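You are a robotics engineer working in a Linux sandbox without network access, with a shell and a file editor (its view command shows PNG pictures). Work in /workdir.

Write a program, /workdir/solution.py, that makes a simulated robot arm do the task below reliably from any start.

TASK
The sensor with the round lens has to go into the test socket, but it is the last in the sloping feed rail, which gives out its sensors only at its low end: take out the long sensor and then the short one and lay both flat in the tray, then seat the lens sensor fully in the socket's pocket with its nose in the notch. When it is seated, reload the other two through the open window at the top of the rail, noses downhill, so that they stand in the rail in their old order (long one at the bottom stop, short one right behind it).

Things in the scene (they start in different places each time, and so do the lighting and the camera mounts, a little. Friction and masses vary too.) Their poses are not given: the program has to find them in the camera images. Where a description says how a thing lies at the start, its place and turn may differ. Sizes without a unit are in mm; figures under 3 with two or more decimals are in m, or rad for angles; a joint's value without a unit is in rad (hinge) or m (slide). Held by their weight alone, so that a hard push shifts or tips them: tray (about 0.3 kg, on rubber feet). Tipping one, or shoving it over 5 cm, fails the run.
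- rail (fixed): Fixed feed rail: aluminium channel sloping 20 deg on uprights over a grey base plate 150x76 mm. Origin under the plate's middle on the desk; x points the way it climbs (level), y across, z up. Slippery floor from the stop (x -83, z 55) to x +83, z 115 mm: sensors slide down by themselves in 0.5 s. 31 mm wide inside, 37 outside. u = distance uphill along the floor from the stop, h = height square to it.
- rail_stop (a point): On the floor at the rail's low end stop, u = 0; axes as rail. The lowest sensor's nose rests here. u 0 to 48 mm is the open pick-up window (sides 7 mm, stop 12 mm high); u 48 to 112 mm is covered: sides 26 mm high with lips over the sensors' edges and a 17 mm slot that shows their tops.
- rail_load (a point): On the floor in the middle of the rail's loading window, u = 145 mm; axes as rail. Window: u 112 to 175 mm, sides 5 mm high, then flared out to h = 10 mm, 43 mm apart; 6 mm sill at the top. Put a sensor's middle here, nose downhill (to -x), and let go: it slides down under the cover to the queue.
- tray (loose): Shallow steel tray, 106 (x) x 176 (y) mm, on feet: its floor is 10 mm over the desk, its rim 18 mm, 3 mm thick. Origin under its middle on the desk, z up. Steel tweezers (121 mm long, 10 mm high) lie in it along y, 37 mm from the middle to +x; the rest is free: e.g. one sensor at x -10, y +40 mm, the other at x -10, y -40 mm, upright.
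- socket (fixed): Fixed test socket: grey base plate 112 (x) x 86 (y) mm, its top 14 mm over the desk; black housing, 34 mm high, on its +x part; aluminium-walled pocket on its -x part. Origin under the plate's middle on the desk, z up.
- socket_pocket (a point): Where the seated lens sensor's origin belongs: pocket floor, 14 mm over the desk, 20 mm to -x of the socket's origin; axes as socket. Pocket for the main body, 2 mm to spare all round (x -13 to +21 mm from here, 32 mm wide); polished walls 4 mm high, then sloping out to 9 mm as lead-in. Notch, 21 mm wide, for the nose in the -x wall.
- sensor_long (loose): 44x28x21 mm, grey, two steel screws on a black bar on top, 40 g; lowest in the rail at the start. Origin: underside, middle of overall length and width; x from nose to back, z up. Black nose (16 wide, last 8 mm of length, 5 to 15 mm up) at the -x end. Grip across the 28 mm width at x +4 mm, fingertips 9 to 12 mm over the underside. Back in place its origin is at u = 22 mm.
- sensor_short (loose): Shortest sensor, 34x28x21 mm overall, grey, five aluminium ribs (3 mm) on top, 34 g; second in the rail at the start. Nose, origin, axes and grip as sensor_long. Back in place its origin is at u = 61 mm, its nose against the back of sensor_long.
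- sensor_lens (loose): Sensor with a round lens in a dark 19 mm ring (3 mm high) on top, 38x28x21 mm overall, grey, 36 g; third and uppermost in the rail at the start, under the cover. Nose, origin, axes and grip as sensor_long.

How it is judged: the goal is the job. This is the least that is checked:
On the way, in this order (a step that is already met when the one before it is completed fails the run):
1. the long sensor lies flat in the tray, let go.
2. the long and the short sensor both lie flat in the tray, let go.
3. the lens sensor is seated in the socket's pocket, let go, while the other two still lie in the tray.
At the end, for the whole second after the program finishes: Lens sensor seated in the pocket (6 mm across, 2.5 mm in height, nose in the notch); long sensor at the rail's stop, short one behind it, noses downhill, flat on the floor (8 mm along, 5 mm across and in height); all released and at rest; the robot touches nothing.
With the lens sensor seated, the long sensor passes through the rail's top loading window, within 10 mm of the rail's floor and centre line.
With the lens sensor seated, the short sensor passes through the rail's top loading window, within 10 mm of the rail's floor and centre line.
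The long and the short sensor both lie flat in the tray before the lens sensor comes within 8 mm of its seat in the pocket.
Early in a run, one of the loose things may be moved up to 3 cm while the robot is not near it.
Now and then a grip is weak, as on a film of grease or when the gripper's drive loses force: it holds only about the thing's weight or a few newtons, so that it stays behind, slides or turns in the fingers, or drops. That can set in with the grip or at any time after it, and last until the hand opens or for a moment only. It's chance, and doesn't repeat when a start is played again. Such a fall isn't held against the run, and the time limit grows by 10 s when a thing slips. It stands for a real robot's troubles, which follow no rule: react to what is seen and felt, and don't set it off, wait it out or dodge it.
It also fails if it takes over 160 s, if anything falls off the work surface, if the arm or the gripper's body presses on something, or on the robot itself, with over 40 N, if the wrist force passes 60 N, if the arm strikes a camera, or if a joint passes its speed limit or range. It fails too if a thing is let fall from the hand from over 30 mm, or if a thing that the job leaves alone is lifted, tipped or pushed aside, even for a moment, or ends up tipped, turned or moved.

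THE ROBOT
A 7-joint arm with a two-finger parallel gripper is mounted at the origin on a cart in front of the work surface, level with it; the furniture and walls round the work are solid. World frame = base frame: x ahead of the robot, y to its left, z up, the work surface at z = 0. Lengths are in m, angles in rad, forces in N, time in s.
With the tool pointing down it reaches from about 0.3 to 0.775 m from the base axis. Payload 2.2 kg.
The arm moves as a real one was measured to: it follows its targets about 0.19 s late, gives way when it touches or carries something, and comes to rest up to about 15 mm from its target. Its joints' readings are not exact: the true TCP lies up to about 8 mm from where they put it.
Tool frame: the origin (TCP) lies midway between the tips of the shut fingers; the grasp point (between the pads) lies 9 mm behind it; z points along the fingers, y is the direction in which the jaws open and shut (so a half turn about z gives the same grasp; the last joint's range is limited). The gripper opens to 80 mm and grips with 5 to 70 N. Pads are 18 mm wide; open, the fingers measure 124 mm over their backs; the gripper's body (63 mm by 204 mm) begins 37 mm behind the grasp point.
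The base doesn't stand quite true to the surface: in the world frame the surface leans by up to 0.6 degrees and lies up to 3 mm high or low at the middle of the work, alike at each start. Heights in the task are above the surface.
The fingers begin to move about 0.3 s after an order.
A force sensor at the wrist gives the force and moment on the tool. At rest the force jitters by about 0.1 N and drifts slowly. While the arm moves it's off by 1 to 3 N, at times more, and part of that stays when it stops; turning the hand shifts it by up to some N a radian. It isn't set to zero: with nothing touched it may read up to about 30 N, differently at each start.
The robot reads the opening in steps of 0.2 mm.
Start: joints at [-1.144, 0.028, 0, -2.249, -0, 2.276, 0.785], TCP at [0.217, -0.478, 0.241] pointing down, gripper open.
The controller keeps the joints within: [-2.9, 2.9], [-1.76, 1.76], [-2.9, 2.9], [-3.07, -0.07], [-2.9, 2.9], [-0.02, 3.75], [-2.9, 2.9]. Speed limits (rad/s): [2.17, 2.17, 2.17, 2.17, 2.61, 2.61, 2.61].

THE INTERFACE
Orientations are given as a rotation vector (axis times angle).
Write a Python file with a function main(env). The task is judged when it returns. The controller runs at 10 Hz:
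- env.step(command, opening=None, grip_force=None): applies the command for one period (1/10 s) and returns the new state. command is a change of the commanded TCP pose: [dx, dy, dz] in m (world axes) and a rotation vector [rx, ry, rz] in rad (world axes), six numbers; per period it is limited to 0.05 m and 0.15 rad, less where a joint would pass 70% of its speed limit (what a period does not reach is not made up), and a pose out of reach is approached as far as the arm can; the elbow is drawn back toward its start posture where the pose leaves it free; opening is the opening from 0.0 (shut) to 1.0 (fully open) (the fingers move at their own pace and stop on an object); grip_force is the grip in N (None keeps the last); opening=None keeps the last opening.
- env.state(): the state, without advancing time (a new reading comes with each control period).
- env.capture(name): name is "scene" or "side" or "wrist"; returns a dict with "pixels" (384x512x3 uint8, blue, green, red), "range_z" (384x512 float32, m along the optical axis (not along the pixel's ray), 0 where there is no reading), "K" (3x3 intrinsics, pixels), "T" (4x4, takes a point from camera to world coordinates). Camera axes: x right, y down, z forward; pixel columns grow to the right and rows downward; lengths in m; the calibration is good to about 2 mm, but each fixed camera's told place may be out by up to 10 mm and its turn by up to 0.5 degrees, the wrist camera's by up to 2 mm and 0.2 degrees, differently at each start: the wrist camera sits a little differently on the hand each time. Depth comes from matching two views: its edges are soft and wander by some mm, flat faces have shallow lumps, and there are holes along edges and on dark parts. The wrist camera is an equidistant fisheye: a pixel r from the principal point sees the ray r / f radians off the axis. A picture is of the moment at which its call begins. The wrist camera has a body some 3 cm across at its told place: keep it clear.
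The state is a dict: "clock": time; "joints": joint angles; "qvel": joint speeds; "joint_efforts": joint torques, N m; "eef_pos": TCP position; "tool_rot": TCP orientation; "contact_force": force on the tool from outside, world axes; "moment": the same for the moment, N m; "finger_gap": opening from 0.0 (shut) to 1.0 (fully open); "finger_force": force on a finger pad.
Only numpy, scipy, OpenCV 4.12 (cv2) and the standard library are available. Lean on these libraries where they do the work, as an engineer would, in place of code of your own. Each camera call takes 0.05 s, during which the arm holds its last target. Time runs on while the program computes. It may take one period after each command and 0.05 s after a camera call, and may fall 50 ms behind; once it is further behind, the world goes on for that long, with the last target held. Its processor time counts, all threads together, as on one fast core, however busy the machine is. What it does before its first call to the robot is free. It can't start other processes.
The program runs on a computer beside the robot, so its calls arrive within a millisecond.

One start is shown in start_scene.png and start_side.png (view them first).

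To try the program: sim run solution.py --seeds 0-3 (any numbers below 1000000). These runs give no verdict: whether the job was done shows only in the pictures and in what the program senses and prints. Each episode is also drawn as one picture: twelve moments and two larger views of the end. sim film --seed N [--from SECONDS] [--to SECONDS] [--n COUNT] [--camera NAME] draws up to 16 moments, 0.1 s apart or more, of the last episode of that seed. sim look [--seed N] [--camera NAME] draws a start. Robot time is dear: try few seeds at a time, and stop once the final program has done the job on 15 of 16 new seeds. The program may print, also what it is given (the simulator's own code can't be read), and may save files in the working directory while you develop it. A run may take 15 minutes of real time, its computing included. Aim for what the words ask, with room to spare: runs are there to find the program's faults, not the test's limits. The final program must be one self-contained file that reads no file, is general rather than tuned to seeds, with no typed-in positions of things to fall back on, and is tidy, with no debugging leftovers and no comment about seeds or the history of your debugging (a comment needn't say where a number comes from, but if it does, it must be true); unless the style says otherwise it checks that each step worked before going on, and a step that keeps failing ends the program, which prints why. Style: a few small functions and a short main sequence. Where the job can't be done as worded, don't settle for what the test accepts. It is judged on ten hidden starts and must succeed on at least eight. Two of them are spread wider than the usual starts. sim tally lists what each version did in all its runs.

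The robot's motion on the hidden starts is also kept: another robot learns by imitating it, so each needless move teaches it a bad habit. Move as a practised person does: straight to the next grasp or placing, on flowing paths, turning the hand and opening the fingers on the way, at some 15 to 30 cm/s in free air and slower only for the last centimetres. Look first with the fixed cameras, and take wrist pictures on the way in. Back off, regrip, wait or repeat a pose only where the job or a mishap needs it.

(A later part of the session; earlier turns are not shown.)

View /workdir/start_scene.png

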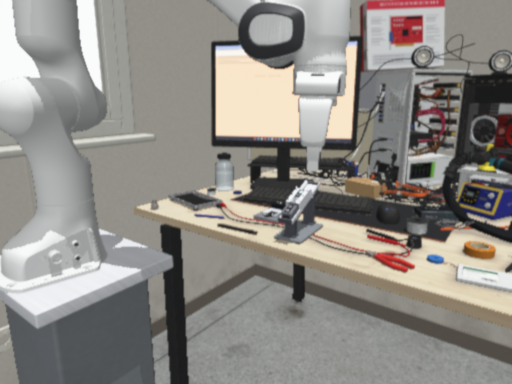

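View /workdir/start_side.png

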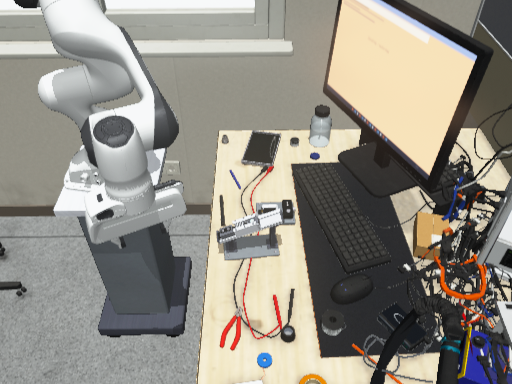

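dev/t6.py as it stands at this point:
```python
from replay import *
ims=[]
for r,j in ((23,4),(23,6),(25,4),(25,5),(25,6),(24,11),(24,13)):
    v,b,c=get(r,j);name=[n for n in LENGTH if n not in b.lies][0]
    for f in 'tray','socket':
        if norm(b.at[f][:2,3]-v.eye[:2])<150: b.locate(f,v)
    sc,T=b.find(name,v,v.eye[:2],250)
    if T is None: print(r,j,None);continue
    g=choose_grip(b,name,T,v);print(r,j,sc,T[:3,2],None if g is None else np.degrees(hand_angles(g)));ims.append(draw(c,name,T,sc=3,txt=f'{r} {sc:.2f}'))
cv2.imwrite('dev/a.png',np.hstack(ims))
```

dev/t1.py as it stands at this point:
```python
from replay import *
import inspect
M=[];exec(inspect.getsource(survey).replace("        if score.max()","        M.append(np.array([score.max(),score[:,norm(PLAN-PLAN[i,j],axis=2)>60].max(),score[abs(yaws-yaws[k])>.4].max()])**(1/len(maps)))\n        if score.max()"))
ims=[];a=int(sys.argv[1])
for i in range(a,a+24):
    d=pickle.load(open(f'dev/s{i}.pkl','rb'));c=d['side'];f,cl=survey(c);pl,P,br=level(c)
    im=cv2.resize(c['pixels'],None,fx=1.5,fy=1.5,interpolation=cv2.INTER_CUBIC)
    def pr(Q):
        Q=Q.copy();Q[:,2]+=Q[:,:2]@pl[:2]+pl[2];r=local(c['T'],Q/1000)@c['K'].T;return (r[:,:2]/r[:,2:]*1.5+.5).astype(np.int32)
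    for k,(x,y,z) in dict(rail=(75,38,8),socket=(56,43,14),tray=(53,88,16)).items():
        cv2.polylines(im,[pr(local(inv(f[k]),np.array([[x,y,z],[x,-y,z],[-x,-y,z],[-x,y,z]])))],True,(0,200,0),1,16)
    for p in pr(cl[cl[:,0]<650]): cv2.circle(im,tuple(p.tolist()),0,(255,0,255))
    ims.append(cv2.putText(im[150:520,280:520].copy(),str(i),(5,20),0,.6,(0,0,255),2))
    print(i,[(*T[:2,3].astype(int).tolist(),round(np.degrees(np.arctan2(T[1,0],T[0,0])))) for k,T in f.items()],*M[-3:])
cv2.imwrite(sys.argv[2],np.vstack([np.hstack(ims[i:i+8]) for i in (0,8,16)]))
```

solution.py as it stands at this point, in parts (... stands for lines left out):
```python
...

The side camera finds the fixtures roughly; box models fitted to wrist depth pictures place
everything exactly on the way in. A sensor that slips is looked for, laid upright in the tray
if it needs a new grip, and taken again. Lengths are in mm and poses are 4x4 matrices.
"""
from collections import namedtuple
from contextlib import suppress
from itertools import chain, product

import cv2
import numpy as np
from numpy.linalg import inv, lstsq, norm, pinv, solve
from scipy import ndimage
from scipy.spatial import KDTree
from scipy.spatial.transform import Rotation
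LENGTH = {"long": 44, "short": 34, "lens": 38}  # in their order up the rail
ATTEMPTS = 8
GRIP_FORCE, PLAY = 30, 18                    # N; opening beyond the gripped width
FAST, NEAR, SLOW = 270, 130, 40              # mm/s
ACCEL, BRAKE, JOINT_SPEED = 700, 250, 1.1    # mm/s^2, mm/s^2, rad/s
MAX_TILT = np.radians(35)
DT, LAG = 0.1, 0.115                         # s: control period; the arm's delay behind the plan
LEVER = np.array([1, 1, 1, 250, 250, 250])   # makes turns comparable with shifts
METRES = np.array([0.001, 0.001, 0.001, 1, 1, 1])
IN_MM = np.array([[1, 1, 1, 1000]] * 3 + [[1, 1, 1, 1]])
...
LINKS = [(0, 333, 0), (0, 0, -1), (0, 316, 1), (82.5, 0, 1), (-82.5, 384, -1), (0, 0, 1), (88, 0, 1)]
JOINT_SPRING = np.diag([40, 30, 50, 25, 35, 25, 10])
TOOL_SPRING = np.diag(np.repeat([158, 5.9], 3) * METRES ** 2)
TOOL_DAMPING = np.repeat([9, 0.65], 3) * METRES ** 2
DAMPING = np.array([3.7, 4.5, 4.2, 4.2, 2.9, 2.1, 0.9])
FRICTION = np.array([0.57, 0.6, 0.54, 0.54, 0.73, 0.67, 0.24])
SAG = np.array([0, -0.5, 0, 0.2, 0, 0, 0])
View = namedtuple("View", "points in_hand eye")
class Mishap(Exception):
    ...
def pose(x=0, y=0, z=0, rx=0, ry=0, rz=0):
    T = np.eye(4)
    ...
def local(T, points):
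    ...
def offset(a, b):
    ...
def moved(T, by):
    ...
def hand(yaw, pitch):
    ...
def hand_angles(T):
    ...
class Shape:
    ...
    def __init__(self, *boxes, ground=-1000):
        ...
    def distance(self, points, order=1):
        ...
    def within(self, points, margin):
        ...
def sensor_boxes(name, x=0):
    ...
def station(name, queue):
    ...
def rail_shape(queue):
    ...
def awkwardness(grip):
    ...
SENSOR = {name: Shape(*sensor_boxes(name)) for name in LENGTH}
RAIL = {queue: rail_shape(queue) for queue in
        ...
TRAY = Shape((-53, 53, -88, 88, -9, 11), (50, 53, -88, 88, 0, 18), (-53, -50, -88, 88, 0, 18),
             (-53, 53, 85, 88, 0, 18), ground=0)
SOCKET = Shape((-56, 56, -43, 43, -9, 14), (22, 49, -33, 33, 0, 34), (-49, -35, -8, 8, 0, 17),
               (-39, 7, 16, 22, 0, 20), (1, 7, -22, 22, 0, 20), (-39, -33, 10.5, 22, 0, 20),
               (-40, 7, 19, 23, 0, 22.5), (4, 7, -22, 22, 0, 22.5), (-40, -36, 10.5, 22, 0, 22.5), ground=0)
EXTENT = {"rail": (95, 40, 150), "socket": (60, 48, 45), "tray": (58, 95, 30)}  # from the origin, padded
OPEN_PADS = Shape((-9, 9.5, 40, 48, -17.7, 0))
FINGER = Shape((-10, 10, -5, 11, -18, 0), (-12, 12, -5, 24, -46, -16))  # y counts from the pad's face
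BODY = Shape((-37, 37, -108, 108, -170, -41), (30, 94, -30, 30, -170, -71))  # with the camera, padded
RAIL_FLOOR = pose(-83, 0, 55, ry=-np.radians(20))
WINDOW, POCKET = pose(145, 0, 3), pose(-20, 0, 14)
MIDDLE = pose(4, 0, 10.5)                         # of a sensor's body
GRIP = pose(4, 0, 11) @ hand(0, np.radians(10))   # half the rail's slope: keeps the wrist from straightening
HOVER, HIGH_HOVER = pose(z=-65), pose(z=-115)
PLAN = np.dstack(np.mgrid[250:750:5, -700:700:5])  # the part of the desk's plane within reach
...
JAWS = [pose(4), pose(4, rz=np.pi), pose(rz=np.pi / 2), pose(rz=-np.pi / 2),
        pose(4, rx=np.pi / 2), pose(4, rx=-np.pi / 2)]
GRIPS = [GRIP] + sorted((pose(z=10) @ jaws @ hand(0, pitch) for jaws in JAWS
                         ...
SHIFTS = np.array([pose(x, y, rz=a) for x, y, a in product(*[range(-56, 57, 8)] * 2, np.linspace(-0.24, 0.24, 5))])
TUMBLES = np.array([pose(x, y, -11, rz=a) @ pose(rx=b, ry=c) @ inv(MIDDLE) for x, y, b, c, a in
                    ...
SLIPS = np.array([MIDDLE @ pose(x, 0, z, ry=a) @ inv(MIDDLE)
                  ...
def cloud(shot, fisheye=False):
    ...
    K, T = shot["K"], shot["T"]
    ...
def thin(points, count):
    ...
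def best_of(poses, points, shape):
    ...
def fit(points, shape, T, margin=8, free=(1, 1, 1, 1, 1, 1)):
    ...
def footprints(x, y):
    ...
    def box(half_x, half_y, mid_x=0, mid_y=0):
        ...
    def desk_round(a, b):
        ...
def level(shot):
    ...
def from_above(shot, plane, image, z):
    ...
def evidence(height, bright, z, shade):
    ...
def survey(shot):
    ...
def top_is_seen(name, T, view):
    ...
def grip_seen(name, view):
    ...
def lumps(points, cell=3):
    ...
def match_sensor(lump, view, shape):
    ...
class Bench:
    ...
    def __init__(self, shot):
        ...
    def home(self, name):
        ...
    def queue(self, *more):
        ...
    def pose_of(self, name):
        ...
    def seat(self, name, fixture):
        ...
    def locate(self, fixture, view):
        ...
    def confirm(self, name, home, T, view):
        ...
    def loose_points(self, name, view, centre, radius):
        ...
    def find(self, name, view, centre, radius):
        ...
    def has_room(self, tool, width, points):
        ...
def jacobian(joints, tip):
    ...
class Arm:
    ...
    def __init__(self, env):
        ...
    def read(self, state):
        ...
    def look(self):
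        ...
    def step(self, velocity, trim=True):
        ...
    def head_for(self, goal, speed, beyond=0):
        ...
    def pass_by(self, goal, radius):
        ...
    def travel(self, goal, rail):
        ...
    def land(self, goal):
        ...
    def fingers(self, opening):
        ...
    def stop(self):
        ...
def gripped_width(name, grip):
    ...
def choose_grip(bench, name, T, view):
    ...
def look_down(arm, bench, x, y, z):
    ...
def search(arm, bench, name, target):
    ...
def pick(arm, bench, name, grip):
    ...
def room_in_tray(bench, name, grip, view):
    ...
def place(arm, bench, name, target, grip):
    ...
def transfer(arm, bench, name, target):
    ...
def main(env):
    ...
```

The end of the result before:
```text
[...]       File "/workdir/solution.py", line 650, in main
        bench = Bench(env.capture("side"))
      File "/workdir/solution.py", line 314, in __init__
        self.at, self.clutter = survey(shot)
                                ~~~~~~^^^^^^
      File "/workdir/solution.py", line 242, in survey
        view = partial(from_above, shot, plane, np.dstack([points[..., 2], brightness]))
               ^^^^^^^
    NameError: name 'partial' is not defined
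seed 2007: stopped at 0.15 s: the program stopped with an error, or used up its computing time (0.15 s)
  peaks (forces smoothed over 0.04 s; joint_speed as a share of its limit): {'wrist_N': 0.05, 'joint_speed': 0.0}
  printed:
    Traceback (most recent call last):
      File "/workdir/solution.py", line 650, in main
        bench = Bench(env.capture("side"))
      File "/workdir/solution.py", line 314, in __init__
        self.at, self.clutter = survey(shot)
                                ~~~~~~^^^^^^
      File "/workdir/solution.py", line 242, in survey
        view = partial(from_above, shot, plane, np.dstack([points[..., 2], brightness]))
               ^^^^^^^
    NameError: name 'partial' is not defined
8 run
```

```bash
cd /workdir; sed -i 's/^from itertools/from functools import partial\nfrom itertools/' solution.py; export OMP_NUM_THREADS=1; python3 dev/t6.py && python3 dev/t1.py 24 dev/b.png | cut -d']' -f1 | diff - <(cut -d']' -f1 /tmp/b2) && sim run solution.py --seeds 2000 | tee /tmp/o | grep -q Done; cat /tmp/o; grep -q Done /tmp/o && sim run solution.py --seeds 2001-2007
```

```text
23 4 0.8793261443767124 [ 0.25  0.07 -0.97] [ 90. 150.]
23 6 0.8639995593193438 [ 0.27  0.08 -0.96] [  0. 130.]
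25 4 0.8756137449725884 [-0.2   0.25  0.95] [ 0. 10.]
25 5 0.8285796605195488 [-0.21  0.19  0.96] [ 0. 10.]
25 6 0.42912292168266264 [ 0.02  0.03 -1.  ] [   0. -160.]
24 11 -0.19873650197873174 [-0.95 -0.32 -0.02] None
24 13 None
0a1,24
> 24 [(520, 95, -6), (500, -445, -6), (500, -115, 12)
> 25 [(485, -200, 6), (520, -345, -6), (485, 90, 0)
> 26 [(475, -215, 12), (515, -455, -6), (485, 100, -6)
> 27 [(500, -115, 12), (535, 150, -6), (470, -325, -12)
> 28 [(500, -445, 18), (525, -195, 0), (485, 15, -12)
> 29 [(500, 175, 0), (485, -105, -12), (415, -255, -6)
> 30 [(560, 150, -6), (520, -245, 12), (500, -420, 6)
> 31 [(510, -235, -6), (500, 130, -18), (495, -420, 12)
> 32 [(505, 160, 6), (515, -190, -6), (495, -375, 6)
> 33 [(535, 80, 12), (505, -130, 0), (500, -410, 0)
> 34 [(455, -385, -6), (525, 135, -18), (490, -135, 0)
> 35 [(510, 120, -6), (480, -150, -6), (500, -335, 0)
> 36 [(480, -210, 12), (485, 185, 6), (445, -375, -6)
> 37 [(505, -115, -6), (555, 135, 6), (505, -285, 6)
> 38 [(520, 95, 18), (490, -425, 18), (490, -165, -12)
> 39 [(505, -370, 12), (480, 175, 12), (470, -155, -6)
> 40 [(450, -280, 0), (485, 155, 12), (480, -30, 0)
> 41 [(495, -195, 12), (535, 115, -6), (485, -420, 12)
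> 42 [(450, -305, -6), (500, 100, 0), (460, -105, 6)
> 43 [(540, 105, 6), (500, -295, 6), (515, -115, 6)
> 44 [(505, -375, 12), (435, 160, 6), (475, -190, 12)
> 45 [(460, -245, 12), (455, 45, 6), (510, -385, 6)
> 46 [(540, 125, 6), (490, -220, 6), (420, -410, 0)
> 47 [(475, -260, 18), (535, -375, 0), (485, 120, -6)
Traceback (most recent call last):
  File "/workdir/dev/t1.py", line 6, in <module>
    d=pickle.load(open(f'dev/s{i}.pkl','rb'));c=d['side'];f,cl=survey(c);pl,P,br=level(c)
                                                               ~~~~~~^^^
  File "<string>", line 16, in survey
UnboundLocalError: cannot access local variable 'i' where it is not associated with a value
cat: /tmp/o: No such file or directory
grep: /tmp/o: No such file or directory
```

```bash
cd /workdir; sed -i 's/^M=\[\];exec.*/M=[]/' dev/t1.py; export OMP_NUM_THREADS=1; python3 dev/t1.py 24 dev/b.png | cut -d']' -f1 | diff - <(cut -d']' -f1 /tmp/b2) && sim run solution.py --seeds 2000 > /tmp/o; cat /tmp/o; grep -q Done /tmp/o && sim run solution.py --seeds 2001-2007
```

```text
seed 2000: ran (40.53 s, 1.02 s of it while the program computed)
  peaks (forces smoothed over 0.04 s; joint_speed as a share of its limit): {'wrist_N': 3.89, 'joint_speed': 0.4}
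  printed:
    Done: lens sensor seated, long and short sensors back in the rail.
seed 2000 drawn, picture: /workdir/pics/film_99_2000.png
1 run
seed 2001: ran (47.86 s, 0.96 s of it while the program computed)
  peaks (forces smoothed over 0.04 s; joint_speed as a share of its limit): {'wrist_N': 2.6, 'joint_speed': 0.46}
  printed:
    Done: lens sensor seated, long and short sensors back in the rail.
seed 2002: ran (50.15 s, 0.95 s of it while the program computed)
  peaks (forces smoothed over 0.04 s; joint_speed as a share of its limit): {'wrist_N': 1.92, 'joint_speed': 0.45}
  printed:
    Done: lens sensor seated, long and short sensors back in the rail.
seed 2003: ran (41.96 s, 0.96 s of it while the program computed)
  peaks (forces smoothed over 0.04 s; joint_speed as a share of its limit): {'wrist_N': 1.69, 'joint_speed': 0.37}
  printed:
    Done: lens sensor seated, long and short sensors back in the rail.
seed 2004: ran (50.45 s, 0.95 s of it while the program computed)
  peaks (forces smoothed over 0.04 s; joint_speed as a share of its limit): {'wrist_N': 2.36, 'joint_speed': 0.46}
  printed:
    Done: lens sensor seated, long and short sensors back in the rail.
seed 2005: ran (43.97 s, 0.97 s of it while the program computed)
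  peaks (forces smoothed over 0.04 s; joint_speed as a share of its limit): {'wrist_N': 1.76, 'joint_speed': 0.43}
  printed:
    Done: lens sensor seated, long and short sensors back in the rail.
seed 2006: ran (43.08 s, 0.88 s of it while the program computed)
  peaks (forces smoothed over 0.04 s; joint_speed as a share of its limit): {'wrist_N': 2.17, 'joint_speed': 0.44}
  printed:
    Done: lens sensor seated, long and short sensors back in the rail.
seed 2007: ran (40.63 s, 0.83 s of it while the program computed)
  peaks (forces smoothed over 0.04 s; joint_speed as a share of its limit): {'wrist_N': 2.76, 'joint_speed': 0.47}
  printed:
    Done: lens sensor seated, long and short sensors back in the rail.
seed 2001 drawn, picture: /workdir/pics/film_106_2001.png
seed 2002 drawn, picture: /workdir/pics/film_106_2002.png
seed 2003 drawn, picture: /workdir/pics/film_106_2003.png
seed 2004 drawn, picture: /workdir/pics/film_106_2004.png
seed 2005 drawn, picture: /workdir/pics/film_106_2005.png
seed 2006 drawn, picture: /workdir/pics/film_106_2006.png
seed 2007 drawn, picture: /workdir/pics/film_106_2007.png
7 run
```

```bash
cd /workdir; sim run solution.py --seeds 2008-2015 | grep -v drawn; python3 - <<'E'
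import cv2,glob,numpy as np
for n,a in (('a',2000),('b',2008)):
    ims=[cv2.putText(cv2.imread(sorted(glob.glob(f'pics/film_*_{s}.png'))[-1])[675:,:600][110:370].copy(),str(s),(5,20),0,.6,(0,255,0),2) for s in range(a,a+8)]
    cv2.imwrite(f'dev/{n}.png',cv2.resize(np.vstack([np.hstack(ims[i:i+2]) for i in range(0,8,2)]),None,fx=1.6,fy=1.6,interpolation=cv2.INTER_CUBIC))
E
sim tally
```

View /workdir/dev/a.png

View /workdir/dev/b.png

```text
seed 2008: ran (46.04 s, 0.94 s of it while the program computed)
  peaks (forces smoothed over 0.04 s; joint_speed as a share of its limit): {'wrist_N': 5.9, 'joint_speed': 0.49}
  printed:
    19.8 s, lens sensor: it slipped out of the fingers
    Done: lens sensor seated, long and short sensors back in the rail.
seed 2009: ran (49.5 s, 1.0 s of it while the program computed)
  peaks (forces smoothed over 0.04 s; joint_speed as a share of its limit): {'wrist_N': 1.98, 'joint_speed': 0.43}
  printed:
    Done: lens sensor seated, long and short sensors back in the rail.
seed 2010: ran (48.23 s, 1.93 s of it while the program computed)
  peaks (forces smoothed over 0.04 s; joint_speed as a share of its limit): {'wrist_N': 1.92, 'joint_speed': 0.47}
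  printed:
    37.9 s, short sensor: it slipped out of the fingers
    Done: lens sensor seated, long and short sensors back in the rail.
seed 2011: ran (40.17 s, 0.97 s of it while the program computed)
  peaks (forces smoothed over 0.04 s; joint_speed as a share of its limit): {'wrist_N': 2.76, 'joint_speed': 0.3}
  printed:
    Done: lens sensor seated, long and short sensors back in the rail.
seed 2012: ran (43.08 s, 0.97 s of it while the program computed)
  peaks (forces smoothed over 0.04 s; joint_speed as a share of its limit): {'wrist_N': 1.65, 'joint_speed': 0.48}
  printed:
    Done: lens sensor seated, long and short sensors back in the rail.
seed 2013: ran (46.89 s, 0.99 s of it while the program computed)
  peaks (forces smoothed over 0.04 s; joint_speed as a share of its limit): {'wrist_N': 3.24, 'joint_speed': 0.36}
  printed:
    Done: lens sensor seated, long and short sensors back in the rail.
seed 2014: ran (39.36 s, 0.96 s of it while the program computed)
  peaks (forces smoothed over 0.04 s; joint_speed as a share of its limit): {'wrist_N': 2.38, 'joint_speed': 0.39}
  printed:
    Done: lens sensor seated, long and short sensors back in the rail.
seed 2015: ran (44.42 s, 0.92 s of it while the program computed)
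  peaks (forces smoothed over 0.04 s; joint_speed as a share of its limit): {'wrist_N': 2.13, 'joint_speed': 0.36}
  printed:
    Done: lens sensor seated, long and short sensors back in the rail.
8 run
version 1, dev/grab.py: 48 runs, on seeds 0-11,100-135; peak wrist force 0 N, highest fall 0 mm, largest shift of a thing to be left alone 0 mm
version 2, dev/fly.py: 1 runs, on seeds 1; peak wrist force 1 N, highest fall 0 mm, largest shift of a thing to be left alone 0 mm
version 3, dev/run.py: 4 runs, on seeds 0-2,5; peak wrist force 12 N, highest fall 2 mm, largest shift of a thing to be left alone 0 mm
version 4, dev/run.py: 9 runs, on seeds 2-10; peak wrist force 6 N, highest fall 3 mm, largest shift of a thing to be left alone 0 mm
version 5, dev/drop.py: 4 runs, on seeds 12-15; peak wrist force 42 N, highest fall 107 mm, largest shift of a thing to be left alone 145 mm
version 6, dev/drop.py: 16 runs, on seeds 12-19,107,111,117-118,132; peak wrist force 7 N, highest fall 677 mm, largest shift of a thing to be left alone 157 mm
version 7, dev/run.py: 8 runs, on seeds 0,7,9,107,111,117-118,132; peak wrist force 4 N, highest fall 2 mm, largest shift of a thing to be left alone 0 mm
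version 8, solution.py: 8 runs, on seeds 2000-2007; peak wrist force 0 N, highest fall 0 mm, largest shift of a thing to be left alone 0 mm
version 9, solution.py as it stands: 16 runs, on seeds 2000-2015; peak wrist force 6 N, highest fall 3 mm, largest shift of a thing to be left alone 0 mm
```

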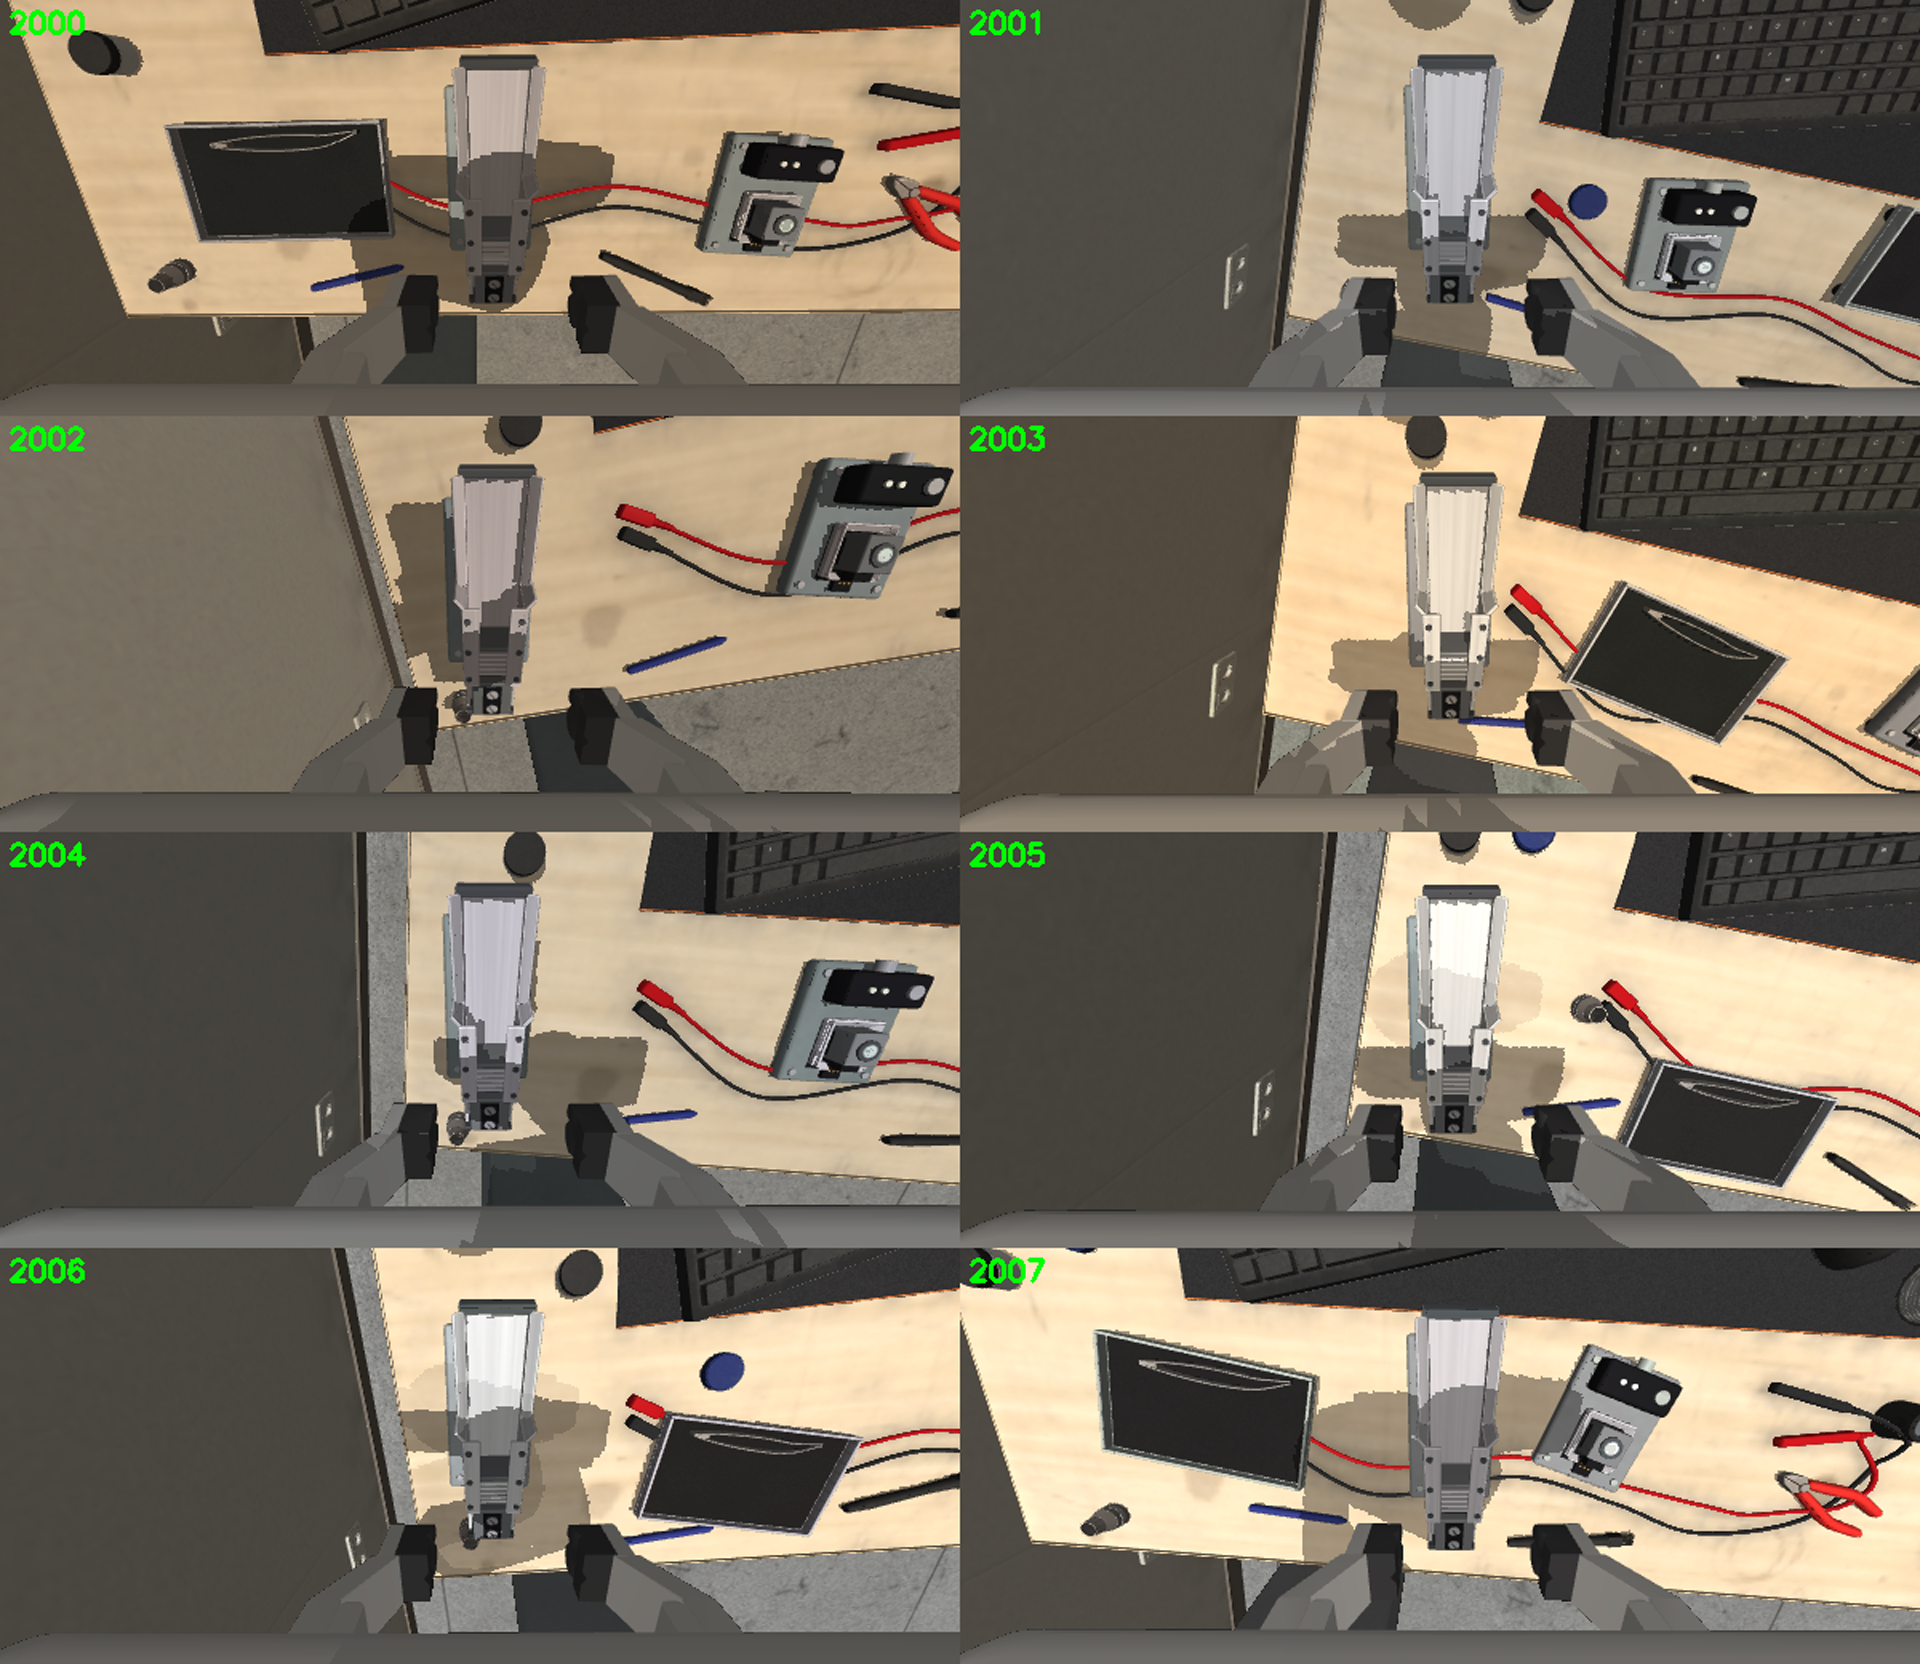

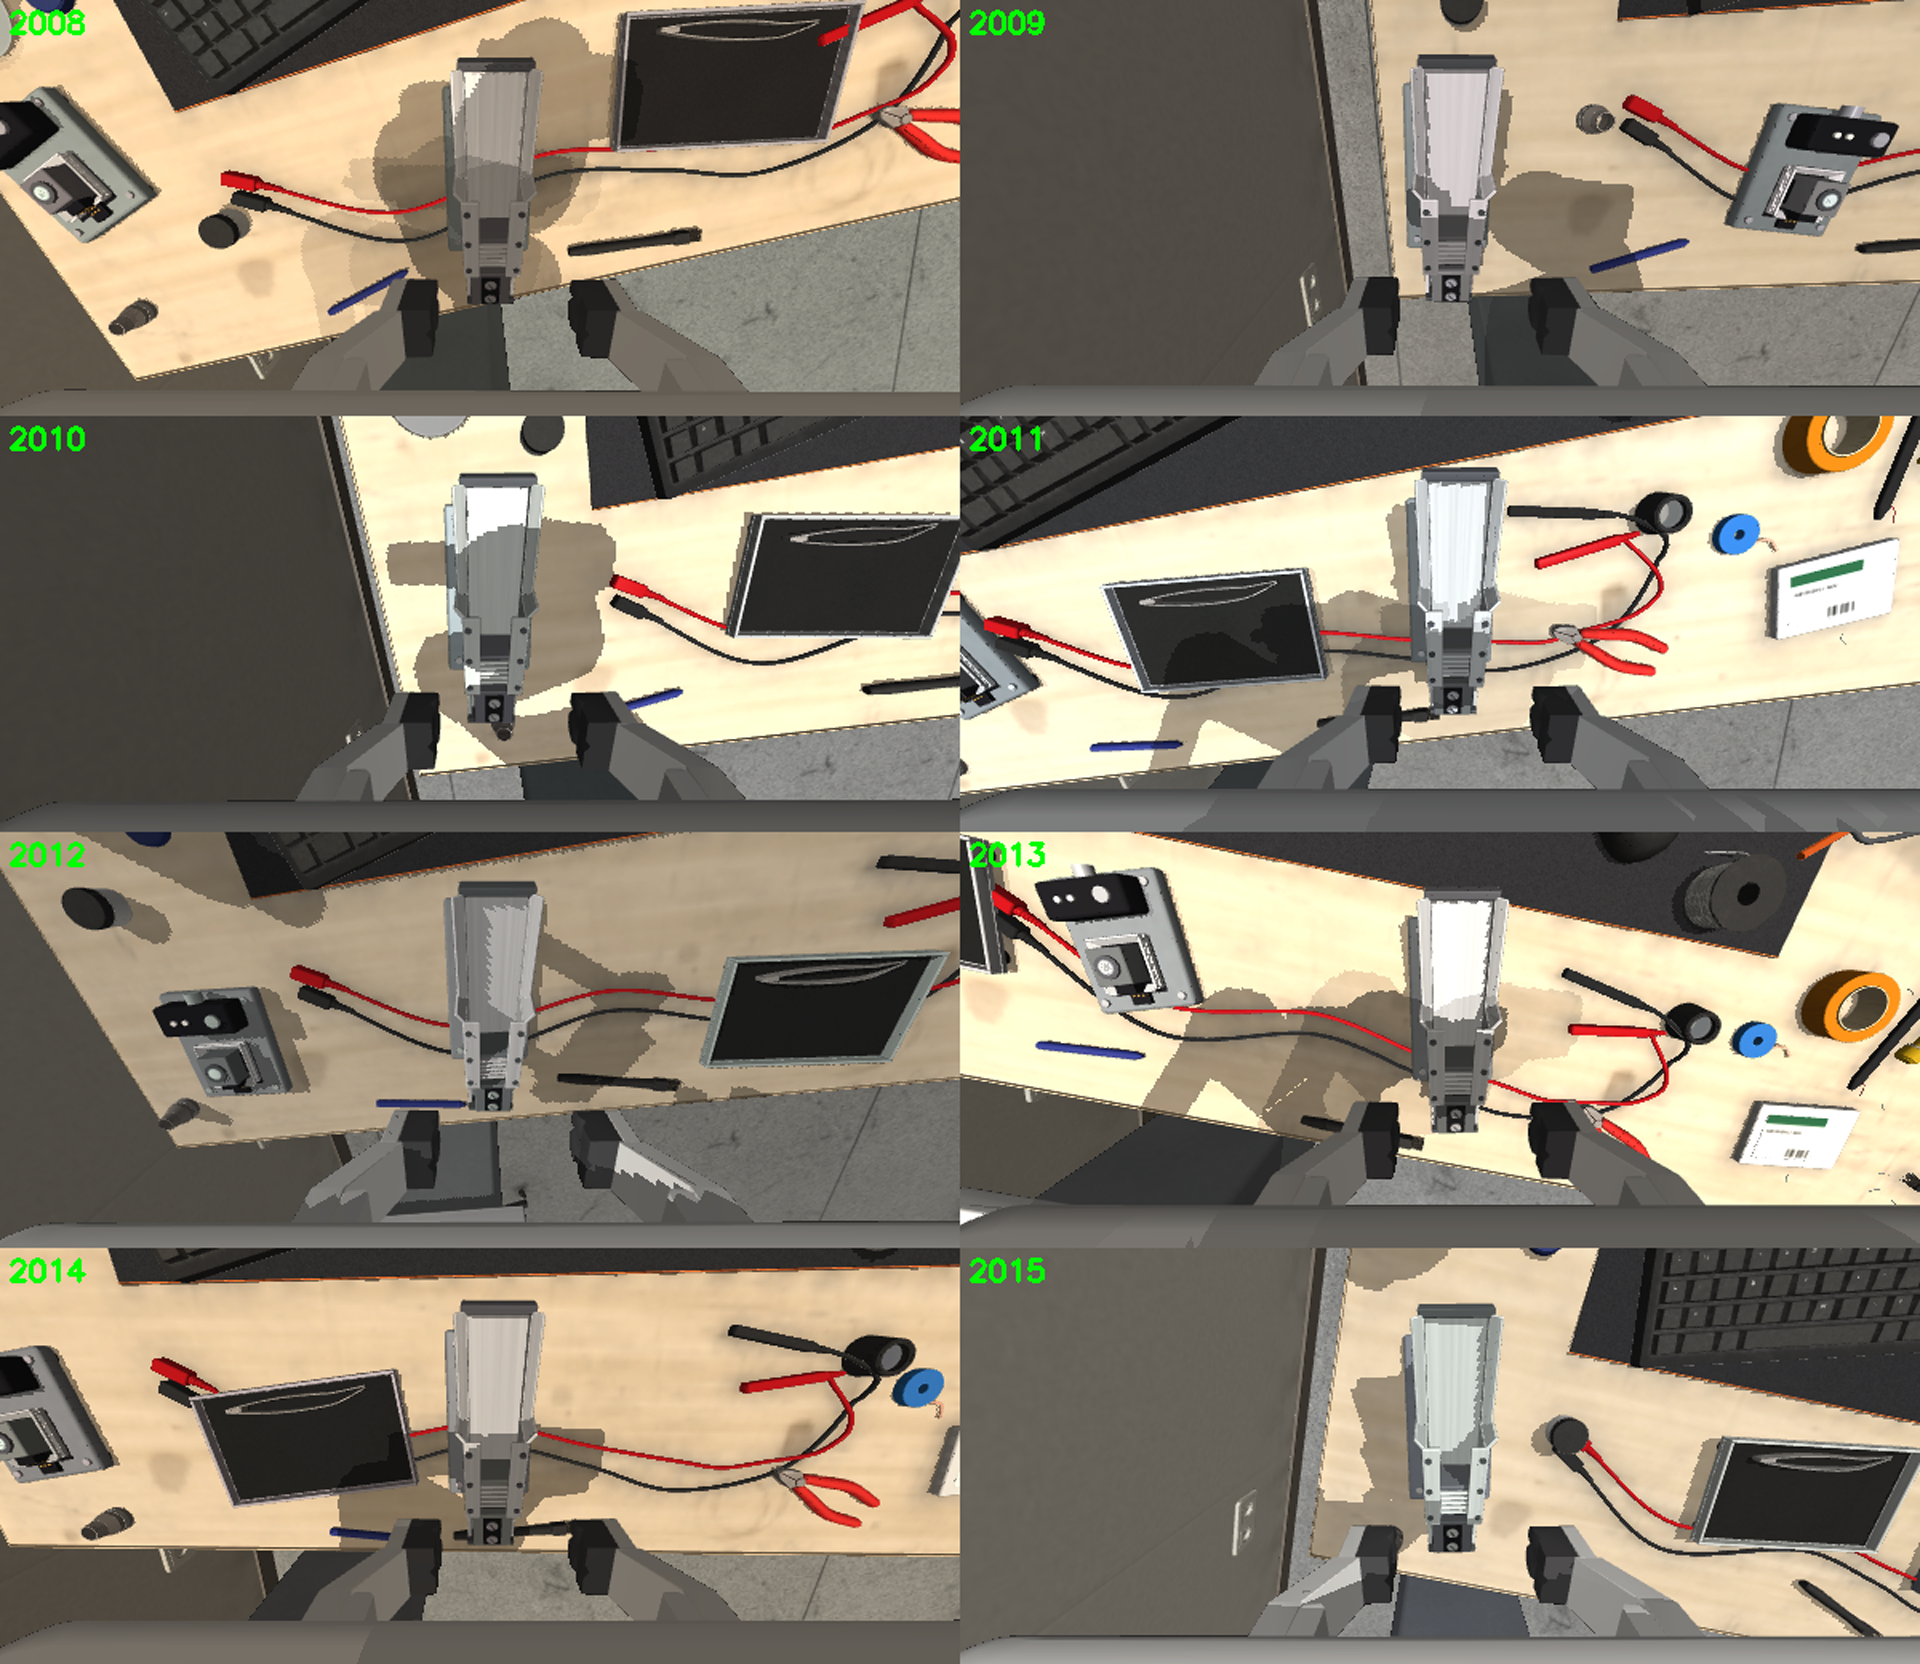

